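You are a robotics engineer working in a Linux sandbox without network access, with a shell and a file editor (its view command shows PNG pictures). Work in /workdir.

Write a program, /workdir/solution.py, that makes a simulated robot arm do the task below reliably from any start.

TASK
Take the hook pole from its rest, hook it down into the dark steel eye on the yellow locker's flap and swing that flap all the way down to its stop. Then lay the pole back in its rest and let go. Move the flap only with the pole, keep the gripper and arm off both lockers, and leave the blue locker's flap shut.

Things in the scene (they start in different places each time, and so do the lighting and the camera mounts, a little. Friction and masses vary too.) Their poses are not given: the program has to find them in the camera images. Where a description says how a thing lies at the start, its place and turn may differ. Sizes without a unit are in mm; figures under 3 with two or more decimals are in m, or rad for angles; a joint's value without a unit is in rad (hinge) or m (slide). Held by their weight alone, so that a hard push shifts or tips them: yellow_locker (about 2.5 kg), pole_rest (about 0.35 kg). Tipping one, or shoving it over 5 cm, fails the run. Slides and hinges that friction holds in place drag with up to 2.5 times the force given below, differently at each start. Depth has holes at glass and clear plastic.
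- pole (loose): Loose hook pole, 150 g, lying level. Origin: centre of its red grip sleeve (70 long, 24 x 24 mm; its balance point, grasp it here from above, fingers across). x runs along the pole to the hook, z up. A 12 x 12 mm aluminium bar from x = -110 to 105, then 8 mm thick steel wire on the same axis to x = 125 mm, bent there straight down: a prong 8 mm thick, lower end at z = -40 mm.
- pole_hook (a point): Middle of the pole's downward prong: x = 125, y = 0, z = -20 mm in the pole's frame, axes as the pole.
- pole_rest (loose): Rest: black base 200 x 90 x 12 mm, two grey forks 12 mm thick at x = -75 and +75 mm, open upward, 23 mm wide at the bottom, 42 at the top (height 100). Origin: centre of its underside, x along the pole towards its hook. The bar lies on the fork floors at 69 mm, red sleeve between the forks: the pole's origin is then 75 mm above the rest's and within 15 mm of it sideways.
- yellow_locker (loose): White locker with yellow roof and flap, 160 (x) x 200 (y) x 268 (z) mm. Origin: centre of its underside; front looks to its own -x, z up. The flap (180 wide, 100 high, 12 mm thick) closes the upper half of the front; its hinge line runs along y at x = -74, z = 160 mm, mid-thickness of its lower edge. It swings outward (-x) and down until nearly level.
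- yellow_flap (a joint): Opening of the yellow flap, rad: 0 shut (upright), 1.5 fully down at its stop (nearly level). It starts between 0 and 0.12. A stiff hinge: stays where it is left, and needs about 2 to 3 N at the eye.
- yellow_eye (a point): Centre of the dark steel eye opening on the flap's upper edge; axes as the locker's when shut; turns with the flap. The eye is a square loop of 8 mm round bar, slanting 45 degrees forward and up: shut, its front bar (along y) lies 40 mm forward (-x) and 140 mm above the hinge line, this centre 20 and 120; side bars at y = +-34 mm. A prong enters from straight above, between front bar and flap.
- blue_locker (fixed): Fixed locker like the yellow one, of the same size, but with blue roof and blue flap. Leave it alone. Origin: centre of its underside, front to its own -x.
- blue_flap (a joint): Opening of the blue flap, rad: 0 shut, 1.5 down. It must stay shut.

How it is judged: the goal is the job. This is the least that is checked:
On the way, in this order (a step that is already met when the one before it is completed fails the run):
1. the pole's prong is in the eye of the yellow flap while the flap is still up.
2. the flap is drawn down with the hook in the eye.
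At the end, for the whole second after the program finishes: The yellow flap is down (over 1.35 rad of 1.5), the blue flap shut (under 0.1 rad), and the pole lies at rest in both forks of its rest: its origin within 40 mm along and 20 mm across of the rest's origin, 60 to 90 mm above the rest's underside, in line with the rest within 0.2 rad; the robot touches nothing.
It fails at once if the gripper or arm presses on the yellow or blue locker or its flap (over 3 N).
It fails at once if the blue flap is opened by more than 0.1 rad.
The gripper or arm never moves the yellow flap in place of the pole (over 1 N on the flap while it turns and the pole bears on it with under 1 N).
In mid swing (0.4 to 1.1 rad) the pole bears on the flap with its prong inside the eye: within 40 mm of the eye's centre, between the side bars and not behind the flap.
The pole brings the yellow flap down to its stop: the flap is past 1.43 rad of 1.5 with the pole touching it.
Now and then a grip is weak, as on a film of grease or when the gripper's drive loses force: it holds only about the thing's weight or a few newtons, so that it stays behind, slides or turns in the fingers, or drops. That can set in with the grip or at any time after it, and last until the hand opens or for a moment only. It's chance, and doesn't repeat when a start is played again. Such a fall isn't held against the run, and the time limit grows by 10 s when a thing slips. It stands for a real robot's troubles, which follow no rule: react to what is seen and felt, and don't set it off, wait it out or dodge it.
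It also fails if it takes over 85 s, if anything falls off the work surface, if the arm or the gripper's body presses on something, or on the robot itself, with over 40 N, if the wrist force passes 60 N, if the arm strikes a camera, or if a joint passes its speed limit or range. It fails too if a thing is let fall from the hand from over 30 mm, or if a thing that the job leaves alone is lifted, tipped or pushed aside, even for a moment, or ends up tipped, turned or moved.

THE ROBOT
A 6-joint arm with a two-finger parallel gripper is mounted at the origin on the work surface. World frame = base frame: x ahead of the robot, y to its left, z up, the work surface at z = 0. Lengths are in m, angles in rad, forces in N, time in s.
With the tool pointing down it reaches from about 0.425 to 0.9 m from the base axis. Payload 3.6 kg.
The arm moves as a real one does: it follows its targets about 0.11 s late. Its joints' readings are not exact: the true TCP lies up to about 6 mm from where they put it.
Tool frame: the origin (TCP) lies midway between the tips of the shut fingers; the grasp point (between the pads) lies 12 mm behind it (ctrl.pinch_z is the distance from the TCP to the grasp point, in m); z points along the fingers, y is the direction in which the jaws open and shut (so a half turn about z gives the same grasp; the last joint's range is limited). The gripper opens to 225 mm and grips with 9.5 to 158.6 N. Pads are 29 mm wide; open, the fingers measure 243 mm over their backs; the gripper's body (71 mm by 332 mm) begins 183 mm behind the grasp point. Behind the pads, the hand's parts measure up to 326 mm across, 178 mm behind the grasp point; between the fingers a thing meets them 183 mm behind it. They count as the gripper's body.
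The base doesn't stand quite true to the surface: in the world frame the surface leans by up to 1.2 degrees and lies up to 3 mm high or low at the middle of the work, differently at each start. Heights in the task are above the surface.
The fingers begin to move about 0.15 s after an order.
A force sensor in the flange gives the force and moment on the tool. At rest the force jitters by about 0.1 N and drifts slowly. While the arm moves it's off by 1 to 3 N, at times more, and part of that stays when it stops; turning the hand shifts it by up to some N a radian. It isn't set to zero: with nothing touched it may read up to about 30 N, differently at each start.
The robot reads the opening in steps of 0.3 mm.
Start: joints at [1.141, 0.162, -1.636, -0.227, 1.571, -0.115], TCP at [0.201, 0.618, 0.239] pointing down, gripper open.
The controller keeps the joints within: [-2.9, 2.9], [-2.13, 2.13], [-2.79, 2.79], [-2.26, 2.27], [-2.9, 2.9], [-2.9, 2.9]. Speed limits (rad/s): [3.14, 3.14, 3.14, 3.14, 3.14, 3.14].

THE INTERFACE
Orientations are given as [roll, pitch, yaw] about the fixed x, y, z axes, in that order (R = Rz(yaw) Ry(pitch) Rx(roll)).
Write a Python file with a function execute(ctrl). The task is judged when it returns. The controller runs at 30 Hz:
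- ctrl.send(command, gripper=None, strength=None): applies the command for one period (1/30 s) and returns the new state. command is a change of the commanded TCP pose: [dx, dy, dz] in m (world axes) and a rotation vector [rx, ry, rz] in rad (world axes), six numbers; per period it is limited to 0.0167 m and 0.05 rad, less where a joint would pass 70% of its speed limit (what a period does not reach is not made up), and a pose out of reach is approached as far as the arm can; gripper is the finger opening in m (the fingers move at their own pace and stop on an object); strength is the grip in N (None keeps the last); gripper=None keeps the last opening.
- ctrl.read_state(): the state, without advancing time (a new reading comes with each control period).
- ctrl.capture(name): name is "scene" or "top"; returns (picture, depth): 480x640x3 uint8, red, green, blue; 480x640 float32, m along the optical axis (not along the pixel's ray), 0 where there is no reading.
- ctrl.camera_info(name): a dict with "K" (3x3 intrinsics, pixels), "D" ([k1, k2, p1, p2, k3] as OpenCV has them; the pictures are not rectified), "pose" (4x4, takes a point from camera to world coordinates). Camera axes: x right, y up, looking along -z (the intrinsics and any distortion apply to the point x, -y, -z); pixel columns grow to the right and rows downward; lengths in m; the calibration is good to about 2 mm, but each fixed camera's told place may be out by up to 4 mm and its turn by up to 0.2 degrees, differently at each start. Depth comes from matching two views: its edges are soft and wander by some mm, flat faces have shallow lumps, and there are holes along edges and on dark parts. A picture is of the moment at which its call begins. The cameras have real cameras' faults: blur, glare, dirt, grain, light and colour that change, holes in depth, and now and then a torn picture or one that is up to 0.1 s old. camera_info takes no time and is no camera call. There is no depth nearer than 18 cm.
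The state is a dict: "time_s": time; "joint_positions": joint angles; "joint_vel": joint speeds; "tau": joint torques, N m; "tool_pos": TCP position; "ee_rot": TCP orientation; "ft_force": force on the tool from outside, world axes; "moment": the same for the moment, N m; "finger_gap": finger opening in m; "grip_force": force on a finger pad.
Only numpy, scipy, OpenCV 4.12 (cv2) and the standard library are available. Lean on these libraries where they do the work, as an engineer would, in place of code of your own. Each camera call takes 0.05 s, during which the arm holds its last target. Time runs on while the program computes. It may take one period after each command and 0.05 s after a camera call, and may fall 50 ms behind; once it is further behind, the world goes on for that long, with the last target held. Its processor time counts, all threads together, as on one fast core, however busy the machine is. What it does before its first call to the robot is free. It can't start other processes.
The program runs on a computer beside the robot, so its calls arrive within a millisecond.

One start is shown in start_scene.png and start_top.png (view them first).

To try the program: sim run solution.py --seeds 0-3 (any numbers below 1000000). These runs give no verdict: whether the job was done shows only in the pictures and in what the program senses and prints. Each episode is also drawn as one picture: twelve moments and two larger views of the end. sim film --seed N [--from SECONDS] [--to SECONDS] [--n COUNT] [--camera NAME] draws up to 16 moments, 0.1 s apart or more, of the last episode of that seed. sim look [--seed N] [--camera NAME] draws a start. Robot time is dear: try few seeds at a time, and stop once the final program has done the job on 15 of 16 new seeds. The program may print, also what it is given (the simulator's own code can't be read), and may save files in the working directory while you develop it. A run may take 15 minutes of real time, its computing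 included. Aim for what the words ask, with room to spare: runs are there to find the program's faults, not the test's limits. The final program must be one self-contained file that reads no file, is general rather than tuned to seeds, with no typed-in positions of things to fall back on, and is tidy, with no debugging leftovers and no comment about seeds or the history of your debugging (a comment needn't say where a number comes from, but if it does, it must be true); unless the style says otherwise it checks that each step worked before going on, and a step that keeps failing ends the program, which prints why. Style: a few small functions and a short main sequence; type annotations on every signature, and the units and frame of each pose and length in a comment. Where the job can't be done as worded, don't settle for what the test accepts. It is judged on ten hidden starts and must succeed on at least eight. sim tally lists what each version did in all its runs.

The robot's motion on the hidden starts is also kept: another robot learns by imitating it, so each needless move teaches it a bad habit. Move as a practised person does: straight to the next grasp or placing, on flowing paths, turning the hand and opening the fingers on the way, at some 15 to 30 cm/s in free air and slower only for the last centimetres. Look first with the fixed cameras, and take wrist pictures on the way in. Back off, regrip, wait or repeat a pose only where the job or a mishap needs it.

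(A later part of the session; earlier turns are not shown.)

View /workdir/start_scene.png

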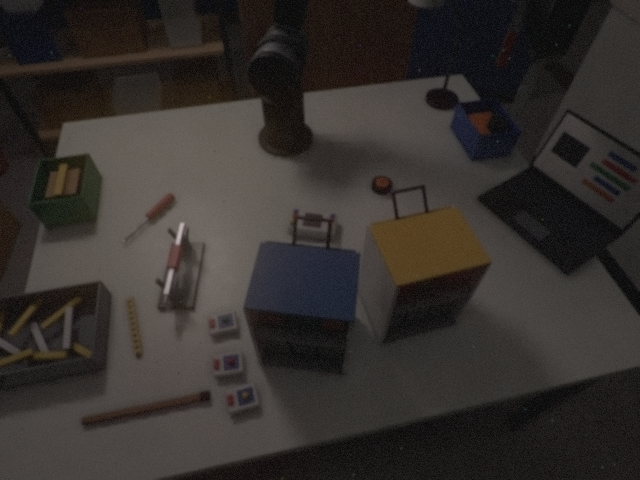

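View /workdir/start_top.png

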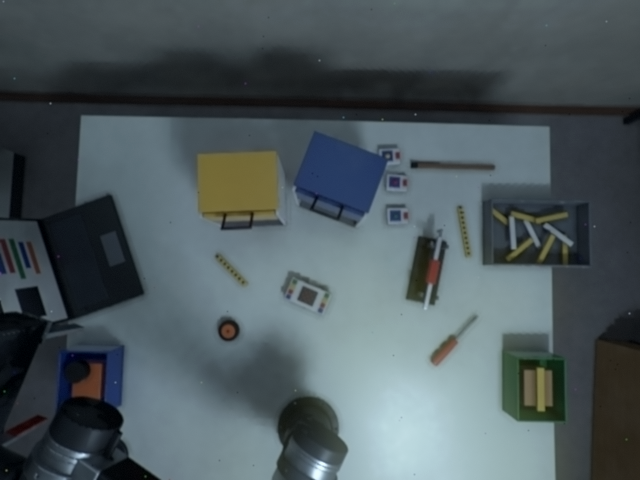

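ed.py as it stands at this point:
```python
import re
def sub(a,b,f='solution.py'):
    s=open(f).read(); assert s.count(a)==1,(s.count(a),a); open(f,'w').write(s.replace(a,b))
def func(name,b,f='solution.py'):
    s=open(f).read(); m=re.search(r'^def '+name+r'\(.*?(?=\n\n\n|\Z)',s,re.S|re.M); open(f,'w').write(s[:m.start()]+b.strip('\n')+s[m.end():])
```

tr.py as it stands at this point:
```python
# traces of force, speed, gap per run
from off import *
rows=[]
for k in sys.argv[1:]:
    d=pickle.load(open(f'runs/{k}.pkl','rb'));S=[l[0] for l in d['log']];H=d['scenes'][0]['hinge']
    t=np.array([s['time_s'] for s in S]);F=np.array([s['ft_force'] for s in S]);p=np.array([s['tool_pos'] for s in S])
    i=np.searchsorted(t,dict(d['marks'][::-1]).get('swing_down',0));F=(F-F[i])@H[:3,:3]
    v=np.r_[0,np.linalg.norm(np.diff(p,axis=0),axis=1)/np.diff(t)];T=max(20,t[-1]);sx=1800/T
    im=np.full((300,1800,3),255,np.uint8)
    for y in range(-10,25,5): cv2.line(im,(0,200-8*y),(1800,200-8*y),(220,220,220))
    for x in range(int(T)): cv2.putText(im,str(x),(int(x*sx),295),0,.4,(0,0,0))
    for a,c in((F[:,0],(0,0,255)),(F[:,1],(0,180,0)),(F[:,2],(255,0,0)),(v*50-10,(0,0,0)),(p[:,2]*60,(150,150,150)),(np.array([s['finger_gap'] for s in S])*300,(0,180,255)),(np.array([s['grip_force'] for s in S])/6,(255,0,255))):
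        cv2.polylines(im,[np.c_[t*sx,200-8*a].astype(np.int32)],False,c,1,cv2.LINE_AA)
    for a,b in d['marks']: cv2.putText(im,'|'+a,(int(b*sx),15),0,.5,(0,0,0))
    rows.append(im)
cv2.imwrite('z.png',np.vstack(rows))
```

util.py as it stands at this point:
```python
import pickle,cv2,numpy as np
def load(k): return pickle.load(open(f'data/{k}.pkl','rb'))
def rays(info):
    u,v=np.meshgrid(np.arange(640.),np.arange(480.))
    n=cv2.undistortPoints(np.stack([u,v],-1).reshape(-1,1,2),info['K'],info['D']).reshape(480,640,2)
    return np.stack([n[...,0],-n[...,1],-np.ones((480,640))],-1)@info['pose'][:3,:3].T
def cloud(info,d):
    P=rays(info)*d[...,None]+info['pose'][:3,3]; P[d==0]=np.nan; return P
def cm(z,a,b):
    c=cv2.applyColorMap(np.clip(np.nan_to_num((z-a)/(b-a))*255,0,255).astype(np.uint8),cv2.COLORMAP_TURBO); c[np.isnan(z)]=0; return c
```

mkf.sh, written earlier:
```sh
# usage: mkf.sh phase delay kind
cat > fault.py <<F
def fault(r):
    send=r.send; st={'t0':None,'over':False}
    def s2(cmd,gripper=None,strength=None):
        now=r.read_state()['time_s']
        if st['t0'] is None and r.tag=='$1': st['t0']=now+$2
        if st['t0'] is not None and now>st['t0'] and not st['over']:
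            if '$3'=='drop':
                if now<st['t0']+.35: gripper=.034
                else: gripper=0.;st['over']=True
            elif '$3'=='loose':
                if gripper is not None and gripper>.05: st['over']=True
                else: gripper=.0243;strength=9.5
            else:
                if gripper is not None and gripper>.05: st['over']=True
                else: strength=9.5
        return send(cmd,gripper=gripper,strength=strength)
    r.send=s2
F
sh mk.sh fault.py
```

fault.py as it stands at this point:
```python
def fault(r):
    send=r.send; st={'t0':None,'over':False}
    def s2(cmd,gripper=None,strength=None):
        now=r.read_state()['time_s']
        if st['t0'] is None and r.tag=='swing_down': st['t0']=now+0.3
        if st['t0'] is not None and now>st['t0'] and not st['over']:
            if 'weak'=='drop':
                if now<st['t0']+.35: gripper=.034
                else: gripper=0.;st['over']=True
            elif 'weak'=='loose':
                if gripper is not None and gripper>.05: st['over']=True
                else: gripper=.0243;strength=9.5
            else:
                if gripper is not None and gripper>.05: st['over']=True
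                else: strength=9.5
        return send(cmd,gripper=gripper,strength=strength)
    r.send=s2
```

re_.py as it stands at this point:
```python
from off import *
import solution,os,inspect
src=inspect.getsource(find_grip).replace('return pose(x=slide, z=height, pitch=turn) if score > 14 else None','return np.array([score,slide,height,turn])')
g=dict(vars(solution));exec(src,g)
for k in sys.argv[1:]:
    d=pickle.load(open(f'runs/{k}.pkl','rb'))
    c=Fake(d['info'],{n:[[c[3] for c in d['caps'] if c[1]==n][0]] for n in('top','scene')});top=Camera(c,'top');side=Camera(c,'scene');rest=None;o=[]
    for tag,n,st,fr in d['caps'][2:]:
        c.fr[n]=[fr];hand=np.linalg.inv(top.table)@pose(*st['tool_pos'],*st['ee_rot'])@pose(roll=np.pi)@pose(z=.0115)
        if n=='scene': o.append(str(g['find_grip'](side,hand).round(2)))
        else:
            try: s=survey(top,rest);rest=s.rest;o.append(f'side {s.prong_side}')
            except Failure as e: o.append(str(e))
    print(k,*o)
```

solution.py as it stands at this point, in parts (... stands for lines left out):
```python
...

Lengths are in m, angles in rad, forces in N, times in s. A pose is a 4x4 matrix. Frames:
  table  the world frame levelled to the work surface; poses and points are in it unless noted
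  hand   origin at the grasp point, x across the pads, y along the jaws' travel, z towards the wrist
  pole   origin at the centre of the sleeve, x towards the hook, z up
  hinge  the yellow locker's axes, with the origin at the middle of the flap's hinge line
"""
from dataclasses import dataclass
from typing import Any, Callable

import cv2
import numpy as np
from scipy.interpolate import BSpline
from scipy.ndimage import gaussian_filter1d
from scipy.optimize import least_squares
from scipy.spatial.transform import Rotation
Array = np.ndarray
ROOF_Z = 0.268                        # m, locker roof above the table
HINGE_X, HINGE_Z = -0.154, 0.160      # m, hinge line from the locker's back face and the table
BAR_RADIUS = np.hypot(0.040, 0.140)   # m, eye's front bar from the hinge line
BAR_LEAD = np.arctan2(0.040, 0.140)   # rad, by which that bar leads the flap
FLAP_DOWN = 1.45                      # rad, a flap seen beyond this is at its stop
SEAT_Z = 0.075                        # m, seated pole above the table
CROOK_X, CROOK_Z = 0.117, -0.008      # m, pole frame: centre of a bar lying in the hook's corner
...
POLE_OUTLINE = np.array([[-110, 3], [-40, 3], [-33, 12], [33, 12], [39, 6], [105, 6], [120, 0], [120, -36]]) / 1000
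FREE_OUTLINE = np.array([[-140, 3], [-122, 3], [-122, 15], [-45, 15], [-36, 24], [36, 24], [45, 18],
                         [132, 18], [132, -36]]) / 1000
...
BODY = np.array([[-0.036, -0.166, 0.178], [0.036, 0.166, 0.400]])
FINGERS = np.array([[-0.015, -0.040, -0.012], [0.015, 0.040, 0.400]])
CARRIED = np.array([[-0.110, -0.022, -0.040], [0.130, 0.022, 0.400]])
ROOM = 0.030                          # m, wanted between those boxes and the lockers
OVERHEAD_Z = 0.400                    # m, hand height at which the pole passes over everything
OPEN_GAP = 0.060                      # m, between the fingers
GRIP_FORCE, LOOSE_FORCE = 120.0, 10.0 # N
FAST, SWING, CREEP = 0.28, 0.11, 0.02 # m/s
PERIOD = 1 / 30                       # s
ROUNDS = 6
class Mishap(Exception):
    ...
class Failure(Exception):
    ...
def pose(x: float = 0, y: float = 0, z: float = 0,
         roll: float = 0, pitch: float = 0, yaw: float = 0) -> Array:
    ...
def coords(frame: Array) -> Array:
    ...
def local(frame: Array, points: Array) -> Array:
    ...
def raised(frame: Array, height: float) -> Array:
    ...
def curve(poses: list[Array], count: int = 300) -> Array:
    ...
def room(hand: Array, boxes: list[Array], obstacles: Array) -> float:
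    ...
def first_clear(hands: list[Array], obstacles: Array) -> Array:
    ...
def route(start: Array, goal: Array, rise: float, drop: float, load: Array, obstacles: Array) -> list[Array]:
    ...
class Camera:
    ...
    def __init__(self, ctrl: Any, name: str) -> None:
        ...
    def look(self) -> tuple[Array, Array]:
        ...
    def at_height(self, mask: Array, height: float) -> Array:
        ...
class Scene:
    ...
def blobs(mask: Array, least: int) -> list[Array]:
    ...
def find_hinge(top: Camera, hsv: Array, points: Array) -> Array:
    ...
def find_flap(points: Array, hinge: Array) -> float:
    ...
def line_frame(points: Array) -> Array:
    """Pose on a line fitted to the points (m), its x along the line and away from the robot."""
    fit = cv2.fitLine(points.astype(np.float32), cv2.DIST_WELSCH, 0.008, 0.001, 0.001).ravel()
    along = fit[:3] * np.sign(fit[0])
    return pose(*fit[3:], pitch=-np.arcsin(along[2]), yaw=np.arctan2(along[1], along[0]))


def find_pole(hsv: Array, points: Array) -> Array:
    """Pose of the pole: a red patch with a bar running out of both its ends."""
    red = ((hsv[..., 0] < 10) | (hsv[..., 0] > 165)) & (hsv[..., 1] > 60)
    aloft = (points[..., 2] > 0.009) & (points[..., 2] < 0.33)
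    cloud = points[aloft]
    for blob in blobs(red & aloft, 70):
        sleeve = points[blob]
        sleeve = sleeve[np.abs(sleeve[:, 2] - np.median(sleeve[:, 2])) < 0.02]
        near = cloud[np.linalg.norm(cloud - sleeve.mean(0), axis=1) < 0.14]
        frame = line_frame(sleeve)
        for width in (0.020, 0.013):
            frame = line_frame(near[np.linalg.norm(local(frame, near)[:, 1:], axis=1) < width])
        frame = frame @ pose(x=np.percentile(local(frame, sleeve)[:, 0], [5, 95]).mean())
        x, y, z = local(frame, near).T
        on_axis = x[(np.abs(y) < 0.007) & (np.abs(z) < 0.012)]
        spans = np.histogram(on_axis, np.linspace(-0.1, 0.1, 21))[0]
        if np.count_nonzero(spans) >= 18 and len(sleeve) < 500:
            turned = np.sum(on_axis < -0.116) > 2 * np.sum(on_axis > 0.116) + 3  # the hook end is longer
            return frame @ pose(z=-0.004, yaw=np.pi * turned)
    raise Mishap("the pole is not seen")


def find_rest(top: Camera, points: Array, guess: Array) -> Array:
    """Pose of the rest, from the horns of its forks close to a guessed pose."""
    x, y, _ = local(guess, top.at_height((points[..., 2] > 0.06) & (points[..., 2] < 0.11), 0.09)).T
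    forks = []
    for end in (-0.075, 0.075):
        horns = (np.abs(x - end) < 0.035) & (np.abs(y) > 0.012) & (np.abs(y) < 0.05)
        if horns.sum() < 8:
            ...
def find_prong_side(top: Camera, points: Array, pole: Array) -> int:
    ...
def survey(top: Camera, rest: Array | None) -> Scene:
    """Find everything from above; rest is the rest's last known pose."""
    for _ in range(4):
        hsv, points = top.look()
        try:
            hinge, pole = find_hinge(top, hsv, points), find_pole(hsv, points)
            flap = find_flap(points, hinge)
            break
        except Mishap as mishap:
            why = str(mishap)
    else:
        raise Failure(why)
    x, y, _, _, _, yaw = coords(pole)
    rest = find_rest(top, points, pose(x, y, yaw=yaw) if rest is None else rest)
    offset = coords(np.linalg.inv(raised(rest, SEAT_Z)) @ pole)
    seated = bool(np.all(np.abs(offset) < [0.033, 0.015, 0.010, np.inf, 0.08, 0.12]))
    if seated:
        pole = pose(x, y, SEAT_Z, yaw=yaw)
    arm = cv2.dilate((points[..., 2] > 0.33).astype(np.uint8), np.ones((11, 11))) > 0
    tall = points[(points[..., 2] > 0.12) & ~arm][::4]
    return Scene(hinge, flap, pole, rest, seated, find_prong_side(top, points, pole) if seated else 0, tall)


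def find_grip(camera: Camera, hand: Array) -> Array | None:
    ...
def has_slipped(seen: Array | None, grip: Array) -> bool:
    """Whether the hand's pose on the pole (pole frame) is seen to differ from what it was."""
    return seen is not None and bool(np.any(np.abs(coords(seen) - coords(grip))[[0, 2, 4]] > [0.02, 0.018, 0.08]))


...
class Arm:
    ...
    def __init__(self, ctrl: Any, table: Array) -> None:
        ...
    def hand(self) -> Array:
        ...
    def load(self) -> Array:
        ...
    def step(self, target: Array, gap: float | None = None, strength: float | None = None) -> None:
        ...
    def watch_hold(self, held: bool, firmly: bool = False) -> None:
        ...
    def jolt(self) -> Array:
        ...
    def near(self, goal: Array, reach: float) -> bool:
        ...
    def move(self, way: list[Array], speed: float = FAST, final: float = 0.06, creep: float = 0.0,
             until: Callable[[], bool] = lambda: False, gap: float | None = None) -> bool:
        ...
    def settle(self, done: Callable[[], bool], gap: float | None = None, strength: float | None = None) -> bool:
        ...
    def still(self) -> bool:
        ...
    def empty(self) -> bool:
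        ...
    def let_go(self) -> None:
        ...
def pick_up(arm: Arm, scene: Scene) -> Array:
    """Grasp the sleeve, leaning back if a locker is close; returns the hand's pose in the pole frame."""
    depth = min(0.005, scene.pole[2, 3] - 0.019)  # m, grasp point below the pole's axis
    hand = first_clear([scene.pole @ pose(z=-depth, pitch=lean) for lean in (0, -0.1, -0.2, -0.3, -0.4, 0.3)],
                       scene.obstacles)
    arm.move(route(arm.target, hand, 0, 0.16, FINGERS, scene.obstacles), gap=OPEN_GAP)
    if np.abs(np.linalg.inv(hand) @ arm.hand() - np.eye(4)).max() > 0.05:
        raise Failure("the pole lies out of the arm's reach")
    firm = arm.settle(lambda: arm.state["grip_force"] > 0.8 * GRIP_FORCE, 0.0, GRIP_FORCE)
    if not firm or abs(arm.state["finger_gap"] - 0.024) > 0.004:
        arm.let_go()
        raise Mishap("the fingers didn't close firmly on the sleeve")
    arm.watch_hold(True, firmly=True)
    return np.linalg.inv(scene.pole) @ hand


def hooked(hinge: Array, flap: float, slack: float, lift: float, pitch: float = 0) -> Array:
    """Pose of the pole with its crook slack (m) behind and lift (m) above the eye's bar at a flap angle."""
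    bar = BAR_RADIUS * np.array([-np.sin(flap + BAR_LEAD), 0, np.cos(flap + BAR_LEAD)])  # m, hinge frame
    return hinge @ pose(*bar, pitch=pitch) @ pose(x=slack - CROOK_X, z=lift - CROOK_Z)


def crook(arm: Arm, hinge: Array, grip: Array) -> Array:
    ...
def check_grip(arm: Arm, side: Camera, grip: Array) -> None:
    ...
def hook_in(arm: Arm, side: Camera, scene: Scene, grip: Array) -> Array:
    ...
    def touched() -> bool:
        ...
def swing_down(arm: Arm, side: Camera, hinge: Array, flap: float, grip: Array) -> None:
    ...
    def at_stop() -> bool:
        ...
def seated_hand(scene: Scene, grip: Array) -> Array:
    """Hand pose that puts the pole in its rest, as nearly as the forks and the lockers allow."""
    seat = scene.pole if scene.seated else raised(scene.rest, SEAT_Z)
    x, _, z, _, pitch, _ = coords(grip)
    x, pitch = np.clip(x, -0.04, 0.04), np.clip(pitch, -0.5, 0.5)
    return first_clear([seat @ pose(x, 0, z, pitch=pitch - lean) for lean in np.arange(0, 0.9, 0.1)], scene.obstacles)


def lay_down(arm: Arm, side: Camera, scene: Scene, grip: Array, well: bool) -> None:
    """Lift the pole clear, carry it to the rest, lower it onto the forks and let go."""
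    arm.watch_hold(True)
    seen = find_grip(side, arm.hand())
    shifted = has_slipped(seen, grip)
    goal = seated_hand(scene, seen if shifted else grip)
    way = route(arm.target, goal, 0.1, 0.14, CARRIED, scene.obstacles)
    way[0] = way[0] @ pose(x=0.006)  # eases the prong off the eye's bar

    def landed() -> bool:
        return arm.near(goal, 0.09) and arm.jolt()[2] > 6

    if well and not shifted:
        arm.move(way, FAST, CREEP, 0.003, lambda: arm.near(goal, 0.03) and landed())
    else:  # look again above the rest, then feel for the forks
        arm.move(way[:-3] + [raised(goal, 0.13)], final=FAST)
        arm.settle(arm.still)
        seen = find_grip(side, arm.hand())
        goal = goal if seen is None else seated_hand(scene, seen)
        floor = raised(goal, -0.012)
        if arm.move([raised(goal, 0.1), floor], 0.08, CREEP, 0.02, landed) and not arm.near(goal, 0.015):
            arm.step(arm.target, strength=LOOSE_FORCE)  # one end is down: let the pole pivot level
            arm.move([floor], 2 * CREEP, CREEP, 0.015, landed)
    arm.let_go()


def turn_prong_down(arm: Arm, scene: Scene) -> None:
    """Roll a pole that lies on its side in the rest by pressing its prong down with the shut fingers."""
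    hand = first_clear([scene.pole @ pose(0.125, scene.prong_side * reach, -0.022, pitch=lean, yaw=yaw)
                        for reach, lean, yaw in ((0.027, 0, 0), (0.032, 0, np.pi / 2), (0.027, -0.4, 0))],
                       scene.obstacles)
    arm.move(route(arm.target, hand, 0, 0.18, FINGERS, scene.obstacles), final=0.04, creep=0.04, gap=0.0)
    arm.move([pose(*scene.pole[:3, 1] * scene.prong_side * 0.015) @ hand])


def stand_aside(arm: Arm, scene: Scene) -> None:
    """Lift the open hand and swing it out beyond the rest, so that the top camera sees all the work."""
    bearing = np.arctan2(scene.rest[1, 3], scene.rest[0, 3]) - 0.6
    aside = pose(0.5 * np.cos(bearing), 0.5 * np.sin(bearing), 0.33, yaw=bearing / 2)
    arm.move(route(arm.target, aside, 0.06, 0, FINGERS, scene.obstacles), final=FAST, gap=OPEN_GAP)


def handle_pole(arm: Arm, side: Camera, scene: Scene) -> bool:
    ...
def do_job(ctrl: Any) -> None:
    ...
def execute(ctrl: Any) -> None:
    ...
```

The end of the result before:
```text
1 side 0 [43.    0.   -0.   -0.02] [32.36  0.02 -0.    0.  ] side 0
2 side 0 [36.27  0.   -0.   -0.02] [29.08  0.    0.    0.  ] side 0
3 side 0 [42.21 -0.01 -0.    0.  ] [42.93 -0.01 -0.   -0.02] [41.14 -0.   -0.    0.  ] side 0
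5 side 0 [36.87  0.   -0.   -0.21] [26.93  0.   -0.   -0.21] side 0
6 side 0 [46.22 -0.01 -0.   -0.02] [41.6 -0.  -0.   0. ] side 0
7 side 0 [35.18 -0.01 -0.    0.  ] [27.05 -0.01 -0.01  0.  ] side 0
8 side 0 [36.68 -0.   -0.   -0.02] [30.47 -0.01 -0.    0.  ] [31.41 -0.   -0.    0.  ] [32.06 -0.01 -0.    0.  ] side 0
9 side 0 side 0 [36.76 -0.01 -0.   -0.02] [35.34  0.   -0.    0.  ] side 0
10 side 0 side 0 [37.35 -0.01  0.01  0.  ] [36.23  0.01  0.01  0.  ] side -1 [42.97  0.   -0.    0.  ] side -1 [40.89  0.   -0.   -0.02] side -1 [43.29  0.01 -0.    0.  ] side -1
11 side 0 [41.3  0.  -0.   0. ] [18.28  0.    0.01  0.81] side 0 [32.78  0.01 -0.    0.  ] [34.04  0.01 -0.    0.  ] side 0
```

```bash
cd /workdir; python3 - <<'E'
from ed import *
sub('[0.02, 0.018, 0.08]','[0.026, 0.02, 0.1]')
sub("        return send(cmd,gripper=gripper,strength=strength)","        o=send(cmd,gripper=gripper,strength=strength)\n        if '$3'=='weak' and strength==9.5 and o['grip_force']>0: o=dict(o,grip_force=120.)\n        return o",'mkf.sh')
E
sh mkf.sh hook_in 1.6 drop; sim run dev.py --seeds 7-7; sh mkf.sh lay_down 1.4 drop; sim run dev.py --seeds 9-9;  sh mkf.sh swing_down 0.3 weak; sim run dev.py --seeds 2-2
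```

```text
seed 7: ran (48.2 s)
  peaks (forces smoothed over 0.04 s; joint_speed as a share of its limit): {'wrist_N': 13.27, 'joint_speed': 0.39}
  printed:
      0.1 survey hinge [0.54  0.252 0.172] flap 0.040 pole [ 0.427 -0.432  0.075  0.     0.    -0.009] in rest [-0.     0.002  0.034] True 0
    Mishap: the hold on the pole gave way.
    Mishap: the pole is out of the hand.
      10.8 survey hinge [0.541 0.251 0.193] flap 0.044 pole [ 0.42  -0.187  0.013  0.     0.012  0.261] in rest [-0.017  0.247  0.305] False 0
      14.7 find_grip [-0.006  0.009  0.   ]
      16.9 find_grip [ 0.003  0.009 -0.024]
      22.2 survey hinge [0.541 0.25  0.2  ] flap 0.039 pole [ 0.43  -0.439  0.075  0.     0.    -0.015] in rest [ 0.004 -0.003  0.019] True -1
      30.1 survey hinge [0.54  0.253 0.176] flap 0.028 pole [ 0.432 -0.438  0.075  0.     0.    -0.014] in rest [ 0.005 -0.002  0.031] True 0
      38.2 find_grip [ 0.003 -0.003  0.   ]
      38.2 hook_in -7.7
      39.9 find_grip [ 0.003 -0.003  0.   ]
      41.3 find_grip [ 0.    -0.003  0.   ]
      46.9 survey hinge [0.539 0.251 0.19 ] flap 1.514 pole [ 0.432 -0.441  0.075  0.     0.    -0.01 ] in rest [ 0.005 -0.001  0.006] True 0
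    Done: the flap is seen at 1.51 rad and the pole in its rest.
    [('pick_up', 0.1), ('hook_in', 5.7), ('stand_aside', 8.1), ('pick_up', 10.8), ('lay_down', 14.7), ('stand_aside', 19.6), ('turn_prong_down', 22.2), ('stand_aside', 26.9), ('pick_up', 30.1), ('hook_in', 33.3), ('swing_down', 38.2), ('lay_down', 41.3)]
    saved run 12
seed 7 drawn, picture: /workdir/pics/film_24_7.png
1 run
seed 9: ran (42.88 s)
  peaks (forces smoothed over 0.04 s; joint_speed as a share of its limit): {'wrist_N': 15.98, 'joint_speed': 0.44}
  printed:
      0.1 survey hinge [0.589 0.28  0.162] flap 0.029 pole [ 0.396 -0.217  0.075  0.     0.     0.204] in rest [0.011 0.002 0.014] True 0
      9.2 find_grip [ 0.006 -0.003 -0.024]
      9.2 hook_in -7.7
      10.8 find_grip [ 0.009 -0.003 -0.024]
      12.3 find_grip [ 0.012 -0.003  0.   ]
    Mishap: the hold on the pole gave way.
      16.6 survey hinge [0.589 0.278 0.181] flap 1.512 pole [ 0.381 -0.128  0.014 -0.     0.007  0.138] in rest [ 0.013  0.091 -0.055] False 0
      20.1 find_grip [0.057 0.    0.179]
    Mishap: the hold on the pole gave way.
      23.2 survey hinge [0.588 0.28  0.169] flap 1.515 pole [ 0.378 -0.127  0.013  0.     0.012  0.124] in rest [ 0.01   0.094 -0.067] False 0
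      26.7 find_grip [0.057 0.    0.179]
      28.4 find_grip [0.006 0.012 0.   ]
      34.1 survey hinge [0.589 0.28  0.177] flap 1.505 pole [ 0.391 -0.221  0.075  0.     0.     0.179] in rest [ 0.006 -0.001  0.007] True 1
      41.6 survey hinge [0.589 0.277 0.21 ] flap 1.506 pole [ 0.389 -0.214  0.075  0.     0.     0.193] in rest [0.004 0.006 0.007] True 0
    Done: the flap is seen at 1.51 rad and the pole in its rest.
    [('pick_up', 0.1), ('hook_in', 4.9), ('swing_down', 9.2), ('lay_down', 12.2), ('stand_aside', 14.4), ('pick_up', 16.6), ('lay_down', 20.0), ('stand_aside', 20.5), ('pick_up', 23.2), ('lay_down', 26.7), ('stand_aside', 31.5), ('turn_prong_down', 34.1), ('stand_aside', 38.5)]
    saved run 13
seed 9 drawn, picture: /workdir/pics/film_25_9.png
1 run
seed 2: ran (34.89 s, 0.06 s of it while the program computed)
  peaks (forces smoothed over 0.04 s; joint_speed as a share of its limit): {'wrist_N': 15.37, 'joint_speed': 0.31}
  printed:
      0.2 survey hinge [0.675 0.112 0.104] flap 0.061 pole [ 0.481 -0.301  0.075  0.     0.     0.104] in rest [-0.003  0.002  0.008] True 0
      9.3 find_grip [ 0.003 -0.003  0.   ]
      9.3 hook_in -3.9
      10.9 find_grip [ 0.    -0.003  0.237]
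      11.0 find_grip [0.015 0.    0.267]
    Mishap: the pole has shifted in the fingers.
      11.2 find_grip [-0.003 -0.003  0.267]
      13.6 find_grip [ 0.003 -0.003  0.3  ]
      19.1 survey hinge [0.671 0.112 0.097] flap 0.846 pole [ 0.489 -0.303  0.075  0.     0.     0.087] in rest [ 0.005  0.001 -0.01 ] True 0
      25.9 find_grip [ 0.003 -0.003  0.   ]
      25.9 hook_in -3.4
      28.1 find_grip [ 0.006 -0.003  0.049]
      33.6 survey hinge [0.672 0.111 0.109] flap 1.514 pole [ 0.493 -0.306  0.075  0.     0.     0.102] in rest [ 0.009  0.001 -0.069] True 0
    Done: the flap is seen at 1.51 rad and the pole in its rest.
    [('pick_up', 0.2), ('hook_in', 5.3), ('swing_down', 9.3), ('lay_down', 11.1), ('stand_aside', 16.4), ('pick_up', 19.1), ('hook_in', 22.3), ('swing_down', 25.9), ('lay_down', 28.0)]
    saved run 14
seed 2 drawn, picture: /workdir/pics/film_26_2.png
1 run
```

```bash
cd /workdir; python3 tr.py 12 13 14; sim film --seed 9 --from 18.5 --to 29 --n 16
```

View /workdir/z.png

View /workdir/pics/film_25_9.png

```text
picture: /workdir/pics/part_1_9.png
```

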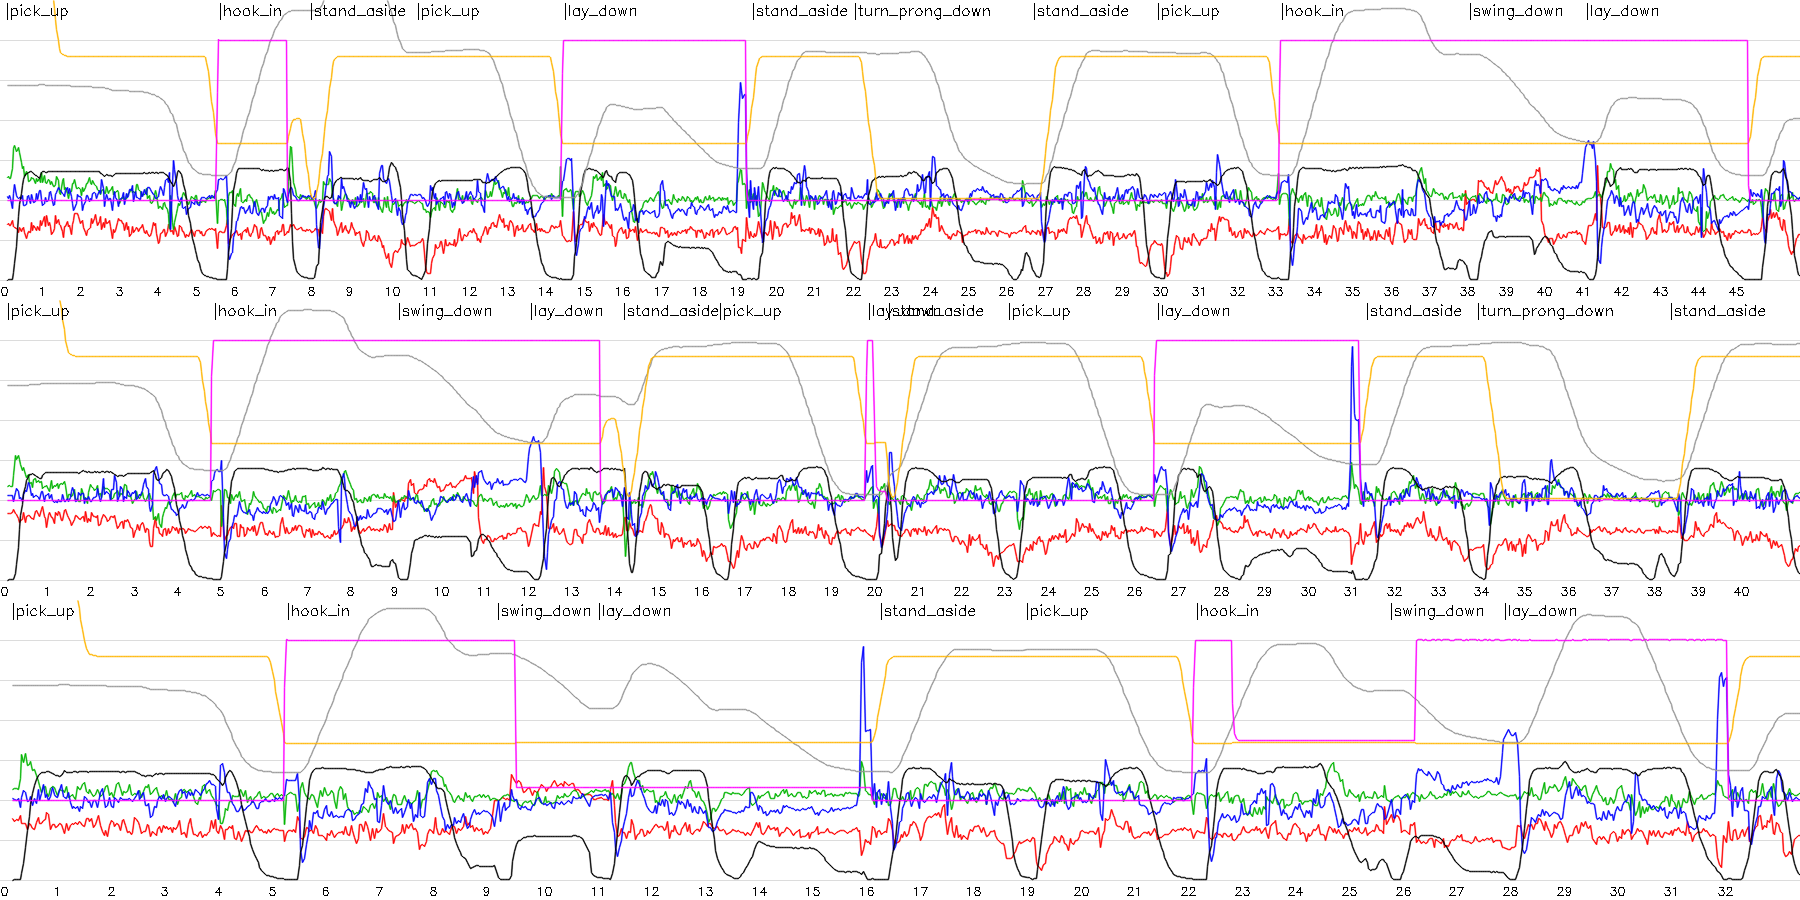

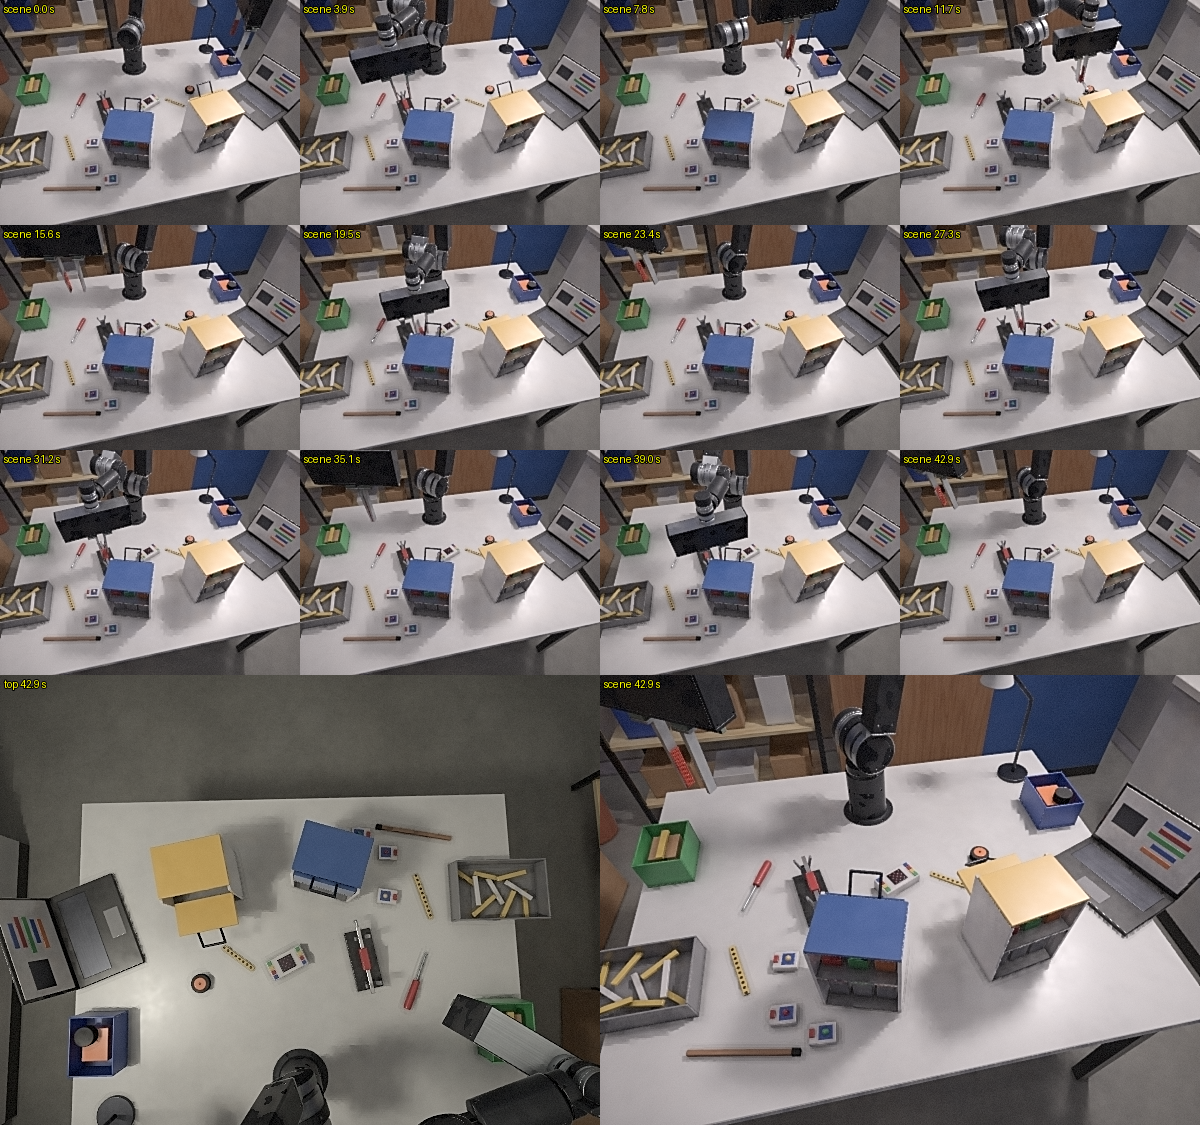

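```bash
cd /workdir; cat > e6.py <<'E'
from ed import *
func('find_pole','''
def find_pole(hsv: Array, points: Array) -> Array:
    """Pose of the pole: the red patch that best shows a bar running out of both its ends."""
    red = ((hsv[..., 0] < 10) | (hsv[..., 0] > 165)) & (hsv[..., 1] > 60)
    aloft = (points[..., 2] > 0.009) & (points[..., 2] < 0.33)
    cloud, found = points[aloft], []
    for blob in blobs(red & aloft, 70):
        sleeve = points[blob]
        near = cloud[np.linalg.norm(cloud - np.median(sleeve, axis=0), axis=1) < 0.14]
        frame = line_frame(sleeve)
        for width in (0.020, 0.013):
            frame = line_frame(near[np.linalg.norm(local(frame, near)[:, 1:], axis=1) < width])
        ends = np.percentile(local(frame, sleeve)[:, 0], [5, 95])
        frame = frame @ pose(x=ends.mean())
        x, y, z = local(frame, near).T
        on_axis = x[(np.abs(y) < 0.007) & (np.abs(z) < 0.012)]
        spans = np.count_nonzero(np.histogram(on_axis, np.linspace(-0.1, 0.1, 21))[0])
        if spans >= 17 and 0.04 < np.ptp(ends) < 0.08:
            turned = np.sum(on_axis < -0.116) > 2 * np.sum(on_axis > 0.116) + 3  # the hook end is the longer
            found.append((spans + 30 * frame[2, 3], frame @ pose(z=-0.004, yaw=np.pi * turned)))
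    if not found:
        raise Mishap("the pole is not seen")
    return max(found, key=lambda candidate: candidate[0])[1]
''')
sub('''    fit = cv2.fitLine(points''','''    if len(points) < 2:
        return pose()
    fit = cv2.fitLine(points''')
sub('''    for _ in range(4):
        hsv, points = top.look()
        try:
            hinge, pole = find_hinge(top, hsv, points), find_pole(hsv, points)
            flap = find_flap(points, hinge)
            break
        except Mishap as mishap:
            why = str(mishap)
    else:
        raise Failure(why)
''','''    for pictures_left in (3, 2, 1, 0):
        hsv, points = top.look()
        try:
            hinge, pole = find_hinge(top, hsv, points), find_pole(hsv, points)
            flap = find_flap(points, hinge)
            break
        except Mishap:
            if not pictures_left:
                raise
''')
s=open('solution.py').read()
a=s.index('    firm = arm.settle');b=s.index('def hooked')
s=s[:a]+'''    for _ in range(2):
        firm = arm.settle(lambda: arm.state["grip_force"] > 0.8 * GRIP_FORCE, 0.0, GRIP_FORCE)
        if firm and abs(arm.state["finger_gap"] - 0.024) < 0.004:
            arm.watch_hold(True, firmly=True)
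            return np.linalg.inv(scene.pole) @ hand
        arm.let_go()
    raise Mishap("the fingers didn't close firmly on the sleeve")


'''+s[b:]
a=s.index('def lay_down');b=s.index('def turn_prong_down')
s=s[:a]+'''def feel_down(arm: Arm, goal: Array) -> None:
    """Lower the pole to a hand pose known only roughly, until the forks bear it."""
    def landed() -> bool:
        return arm.jolt()[2] > 6

    above, floor = raised(goal, np.clip(arm.target[2, 3] - goal[2, 3], 0, 0.1)), raised(goal, -0.012)
    if arm.move([above, floor], 0.08, CREEP, 0.02, landed) and not arm.near(goal, 0.015):
        arm.step(arm.target, strength=LOOSE_FORCE)  # one end is down: let the pole pivot level
        arm.move([floor], 2 * CREEP, CREEP, 0.015, landed)


def lay_down(arm: Arm, side: Camera, scene: Scene, grip: Array, sure: bool) -> None:
    """Lift the pole clear, carry it to the rest and let go there; sure says that no mishap came before."""
    arm.watch_hold(True)
    seen = find_grip(side, arm.hand()) if scene.seated else None
    if has_slipped(seen, grip):
        grip, sure = seen, False
    goal = seated_hand(scene, grip)
    way = route(arm.target, goal, 0.1, 0.14, CARRIED, scene.obstacles)
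    way[0] = way[0] @ pose(x=0.006)  # eases the prong off the eye's bar
    if sure:
        arm.move(way, FAST, CREEP, 0.003, lambda: arm.near(goal, 0.03) and arm.jolt()[2] > 6)
    else:
        if not (scene.seated and arm.near(raised(goal, 0.06), 0.07)):  # unless it has barely left the forks
            arm.move(way[:-3] + [raised(goal, 0.13)], final=FAST)
            arm.settle(arm.still)
            seen = find_grip(side, arm.hand())
        feel_down(arm, goal if seen is None else seated_hand(scene, seen))
    arm.let_go()


'''+s[b:]
a=s.index('def stand_aside')
s=s[:a]+'''def look_again(arm: Arm, top: Camera, scene: Scene) -> Scene:
    """Draw the open hand back from the rest and survey; if that shows no seated pole, clear the whole view."""
    if arm.near(raised(scene.rest, SEAT_Z), 0.2):
        back = scene.rest @ pose(x=-0.14, z=0.2)
        arm.move([raised(arm.target, 0.2 - arm.target[2, 3]), back], final=FAST, gap=OPEN_GAP)
        arm.settle(arm.still)
        with suppress(Mishap):
            if (new := survey(top, scene.rest)).seated:
                return new
    bearing = np.arctan2(scene.rest[1, 3], scene.rest[0, 3]) - 0.6
    aside = pose(0.5 * np.cos(bearing), 0.5 * np.sin(bearing), 0.33, yaw=bearing / 2)
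    arm.move(route(arm.target, aside, 0.04, 0, FINGERS, scene.obstacles), final=FAST, gap=OPEN_GAP)
    arm.settle(arm.still)
    return survey(top, scene.rest)


def attempt(arm: Arm, step: Callable[..., None], *arguments: Any) -> bool:
    """Run a step and return whether it went well; after a mishap, let the arm and the fingers come to rest."""
    try:
        step(arm, *arguments)
        return True
    except Mishap as mishap:
        print(f"Mishap: {mishap}.")
        arm.watch_hold(False)
        arm.settle(lambda: arm.empty() or (arm.still() and arm.state["grip_force"] > 0))
        return False


def open_flap(arm: Arm, side: Camera, scene: Scene, grip: Array) -> None:
    """Hook into the eye and swing the flap down."""
    swing_down(arm, side, hook_in(arm, side, scene, grip), scene.flap, grip)


def handle_pole(arm: Arm, side: Camera, scene: Scene) -> None:
    """Take the pole, open the flap with it if it came from the rest, and lay it in the rest."""
    grip = pick_up(arm, scene)
    sure = scene.seated and attempt(arm, open_flap, side, scene, grip)
    for _ in range(3):
        if arm.empty() or attempt(arm, lay_down, side, scene, grip, sure):
            return
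        sure = False
    raise Failure("the pole can't be laid in its rest")


def do_job(ctrl: Any) -> None:
    """Work and look in turn; one round does the job unless something slips."""
    top, side = Camera(ctrl, "top"), Camera(ctrl, "scene")
    arm = Arm(ctrl, top.table)
    scene = survey(top, None)
    for _ in range(ROUNDS):
        if scene.prong_side:
            attempt(arm, turn_prong_down, scene)
        else:
            attempt(arm, handle_pole, side, scene)
        scene = look_again(arm, top, scene)
        if scene.seated and not scene.prong_side and scene.flap > FLAP_DOWN:
            print(f"Done: the flap is seen at {scene.flap:.2f} rad and the pole in its rest.")
            return
    raise Failure(f"the flap isn't down with the pole in its rest after {ROUNDS} rounds")


def execute(ctrl: Any) -> None:
    try:
        do_job(ctrl)
    except (Failure, Mishap) as failure:
        print(f"Stopped: {failure}.")
'''
s=s.replace('from dataclasses','from contextlib import suppress\nfrom dataclasses')
open('solution.py','w').write(s)
sub("'stand_aside'","'look_again'",'tail.py')
sub("except Failure as e","except (Failure,Mishap) as e",'re_.py')
E
python3 e6.py; python3 re_.py 1 2 3 5 6 7 8 9 10 11 12 13 14 | sed 's/\[[^]]*\]//g'; python3 off.py | grep True | cut -c1-120 | awk 'NR%3==1'
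python3 - <<'E'
from util import *
for k in range(10):
    d=load(k)
    for n in('top',):
        I=np.array([cv2.GaussianBlur(f[0][...,1],(5,5),0) for f in d[n]],float);I/=I.mean((1,2),keepdims=True);D=np.array([f[1] for f in d[n]])
        print(k,np.abs(I-np.median(I,0)).mean(2).max(1).round(3),(np.abs(D-np.median(D,0))>.05).mean(2).max(1).round(2))
E
```

```text
1 the pole is not seen   side 0
2 side 0   side 0
3 side 0    side 0
5 the pole is not seen   the pole is not seen
6 side 0   the pole is not seen
7 the pole is not seen   side 0
8 the pole is not seen     the pole is not seen
9 side 0 side 0   the pole is not seen
10 side 0 side 0   side 0  side 0  side 0  side 0
11 side 0   side 0   side 0
12 side 0 side 0   side 0 side 0    side 0
13 side 0    side 0  side 0   the pole is not seen the pole is not seen
14 side 0      side 0   side 0
0 [0.001 0.001 0.001 0.002] [0.27 0.23 0.21 0.22]
1 [0.001 0.002 0.001 0.001] [0.18 0.13 0.14 0.13]
2 [0.021 0.053 0.051 0.022] [0.13 0.13 0.16 0.14]
3 [0.004 0.008 0.009 0.005] [0.19 0.15 0.18 0.18]
4 [0.025 0.084 0.073 0.024] [0.16 0.13 0.15 0.19]
5 [0.001 0.001 0.001 0.001] [0.21 0.25 0.21 0.22]
6 [0.025 0.063 0.059 0.027] [0.2  0.19 0.19 0.2 ]
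7 [0.004 0.011 0.011 0.004] [0.13 0.14 0.14 0.14]
8 [0.041 0.133 0.141 0.041] [0.18 0.19 0.2  0.2 ]
9 [0.019 0.018 0.018 0.013] [0.18 0.23 0.17 0.19]
Traceback (most recent call last):
  File "/workdir/off.py", line 16, in <module>
    print('   raw pole',coords(find_pole(hsv,p))[[2,4]],'side flap %.3f'%find_flap(side.look()[1],s.hinge),'room',[round(room(s.pole@pose(z=-.005,pitch=-l),[BODY],s.obstacles),3) for l in(0,.1,.2)])
                               ~~~~~~~~~^^^^^^^
  File "/workdir/solution.py", line 226, in find_pole
    raise Mishap("the pole is not seen")
solution.Mishap: the pole is not seen
```

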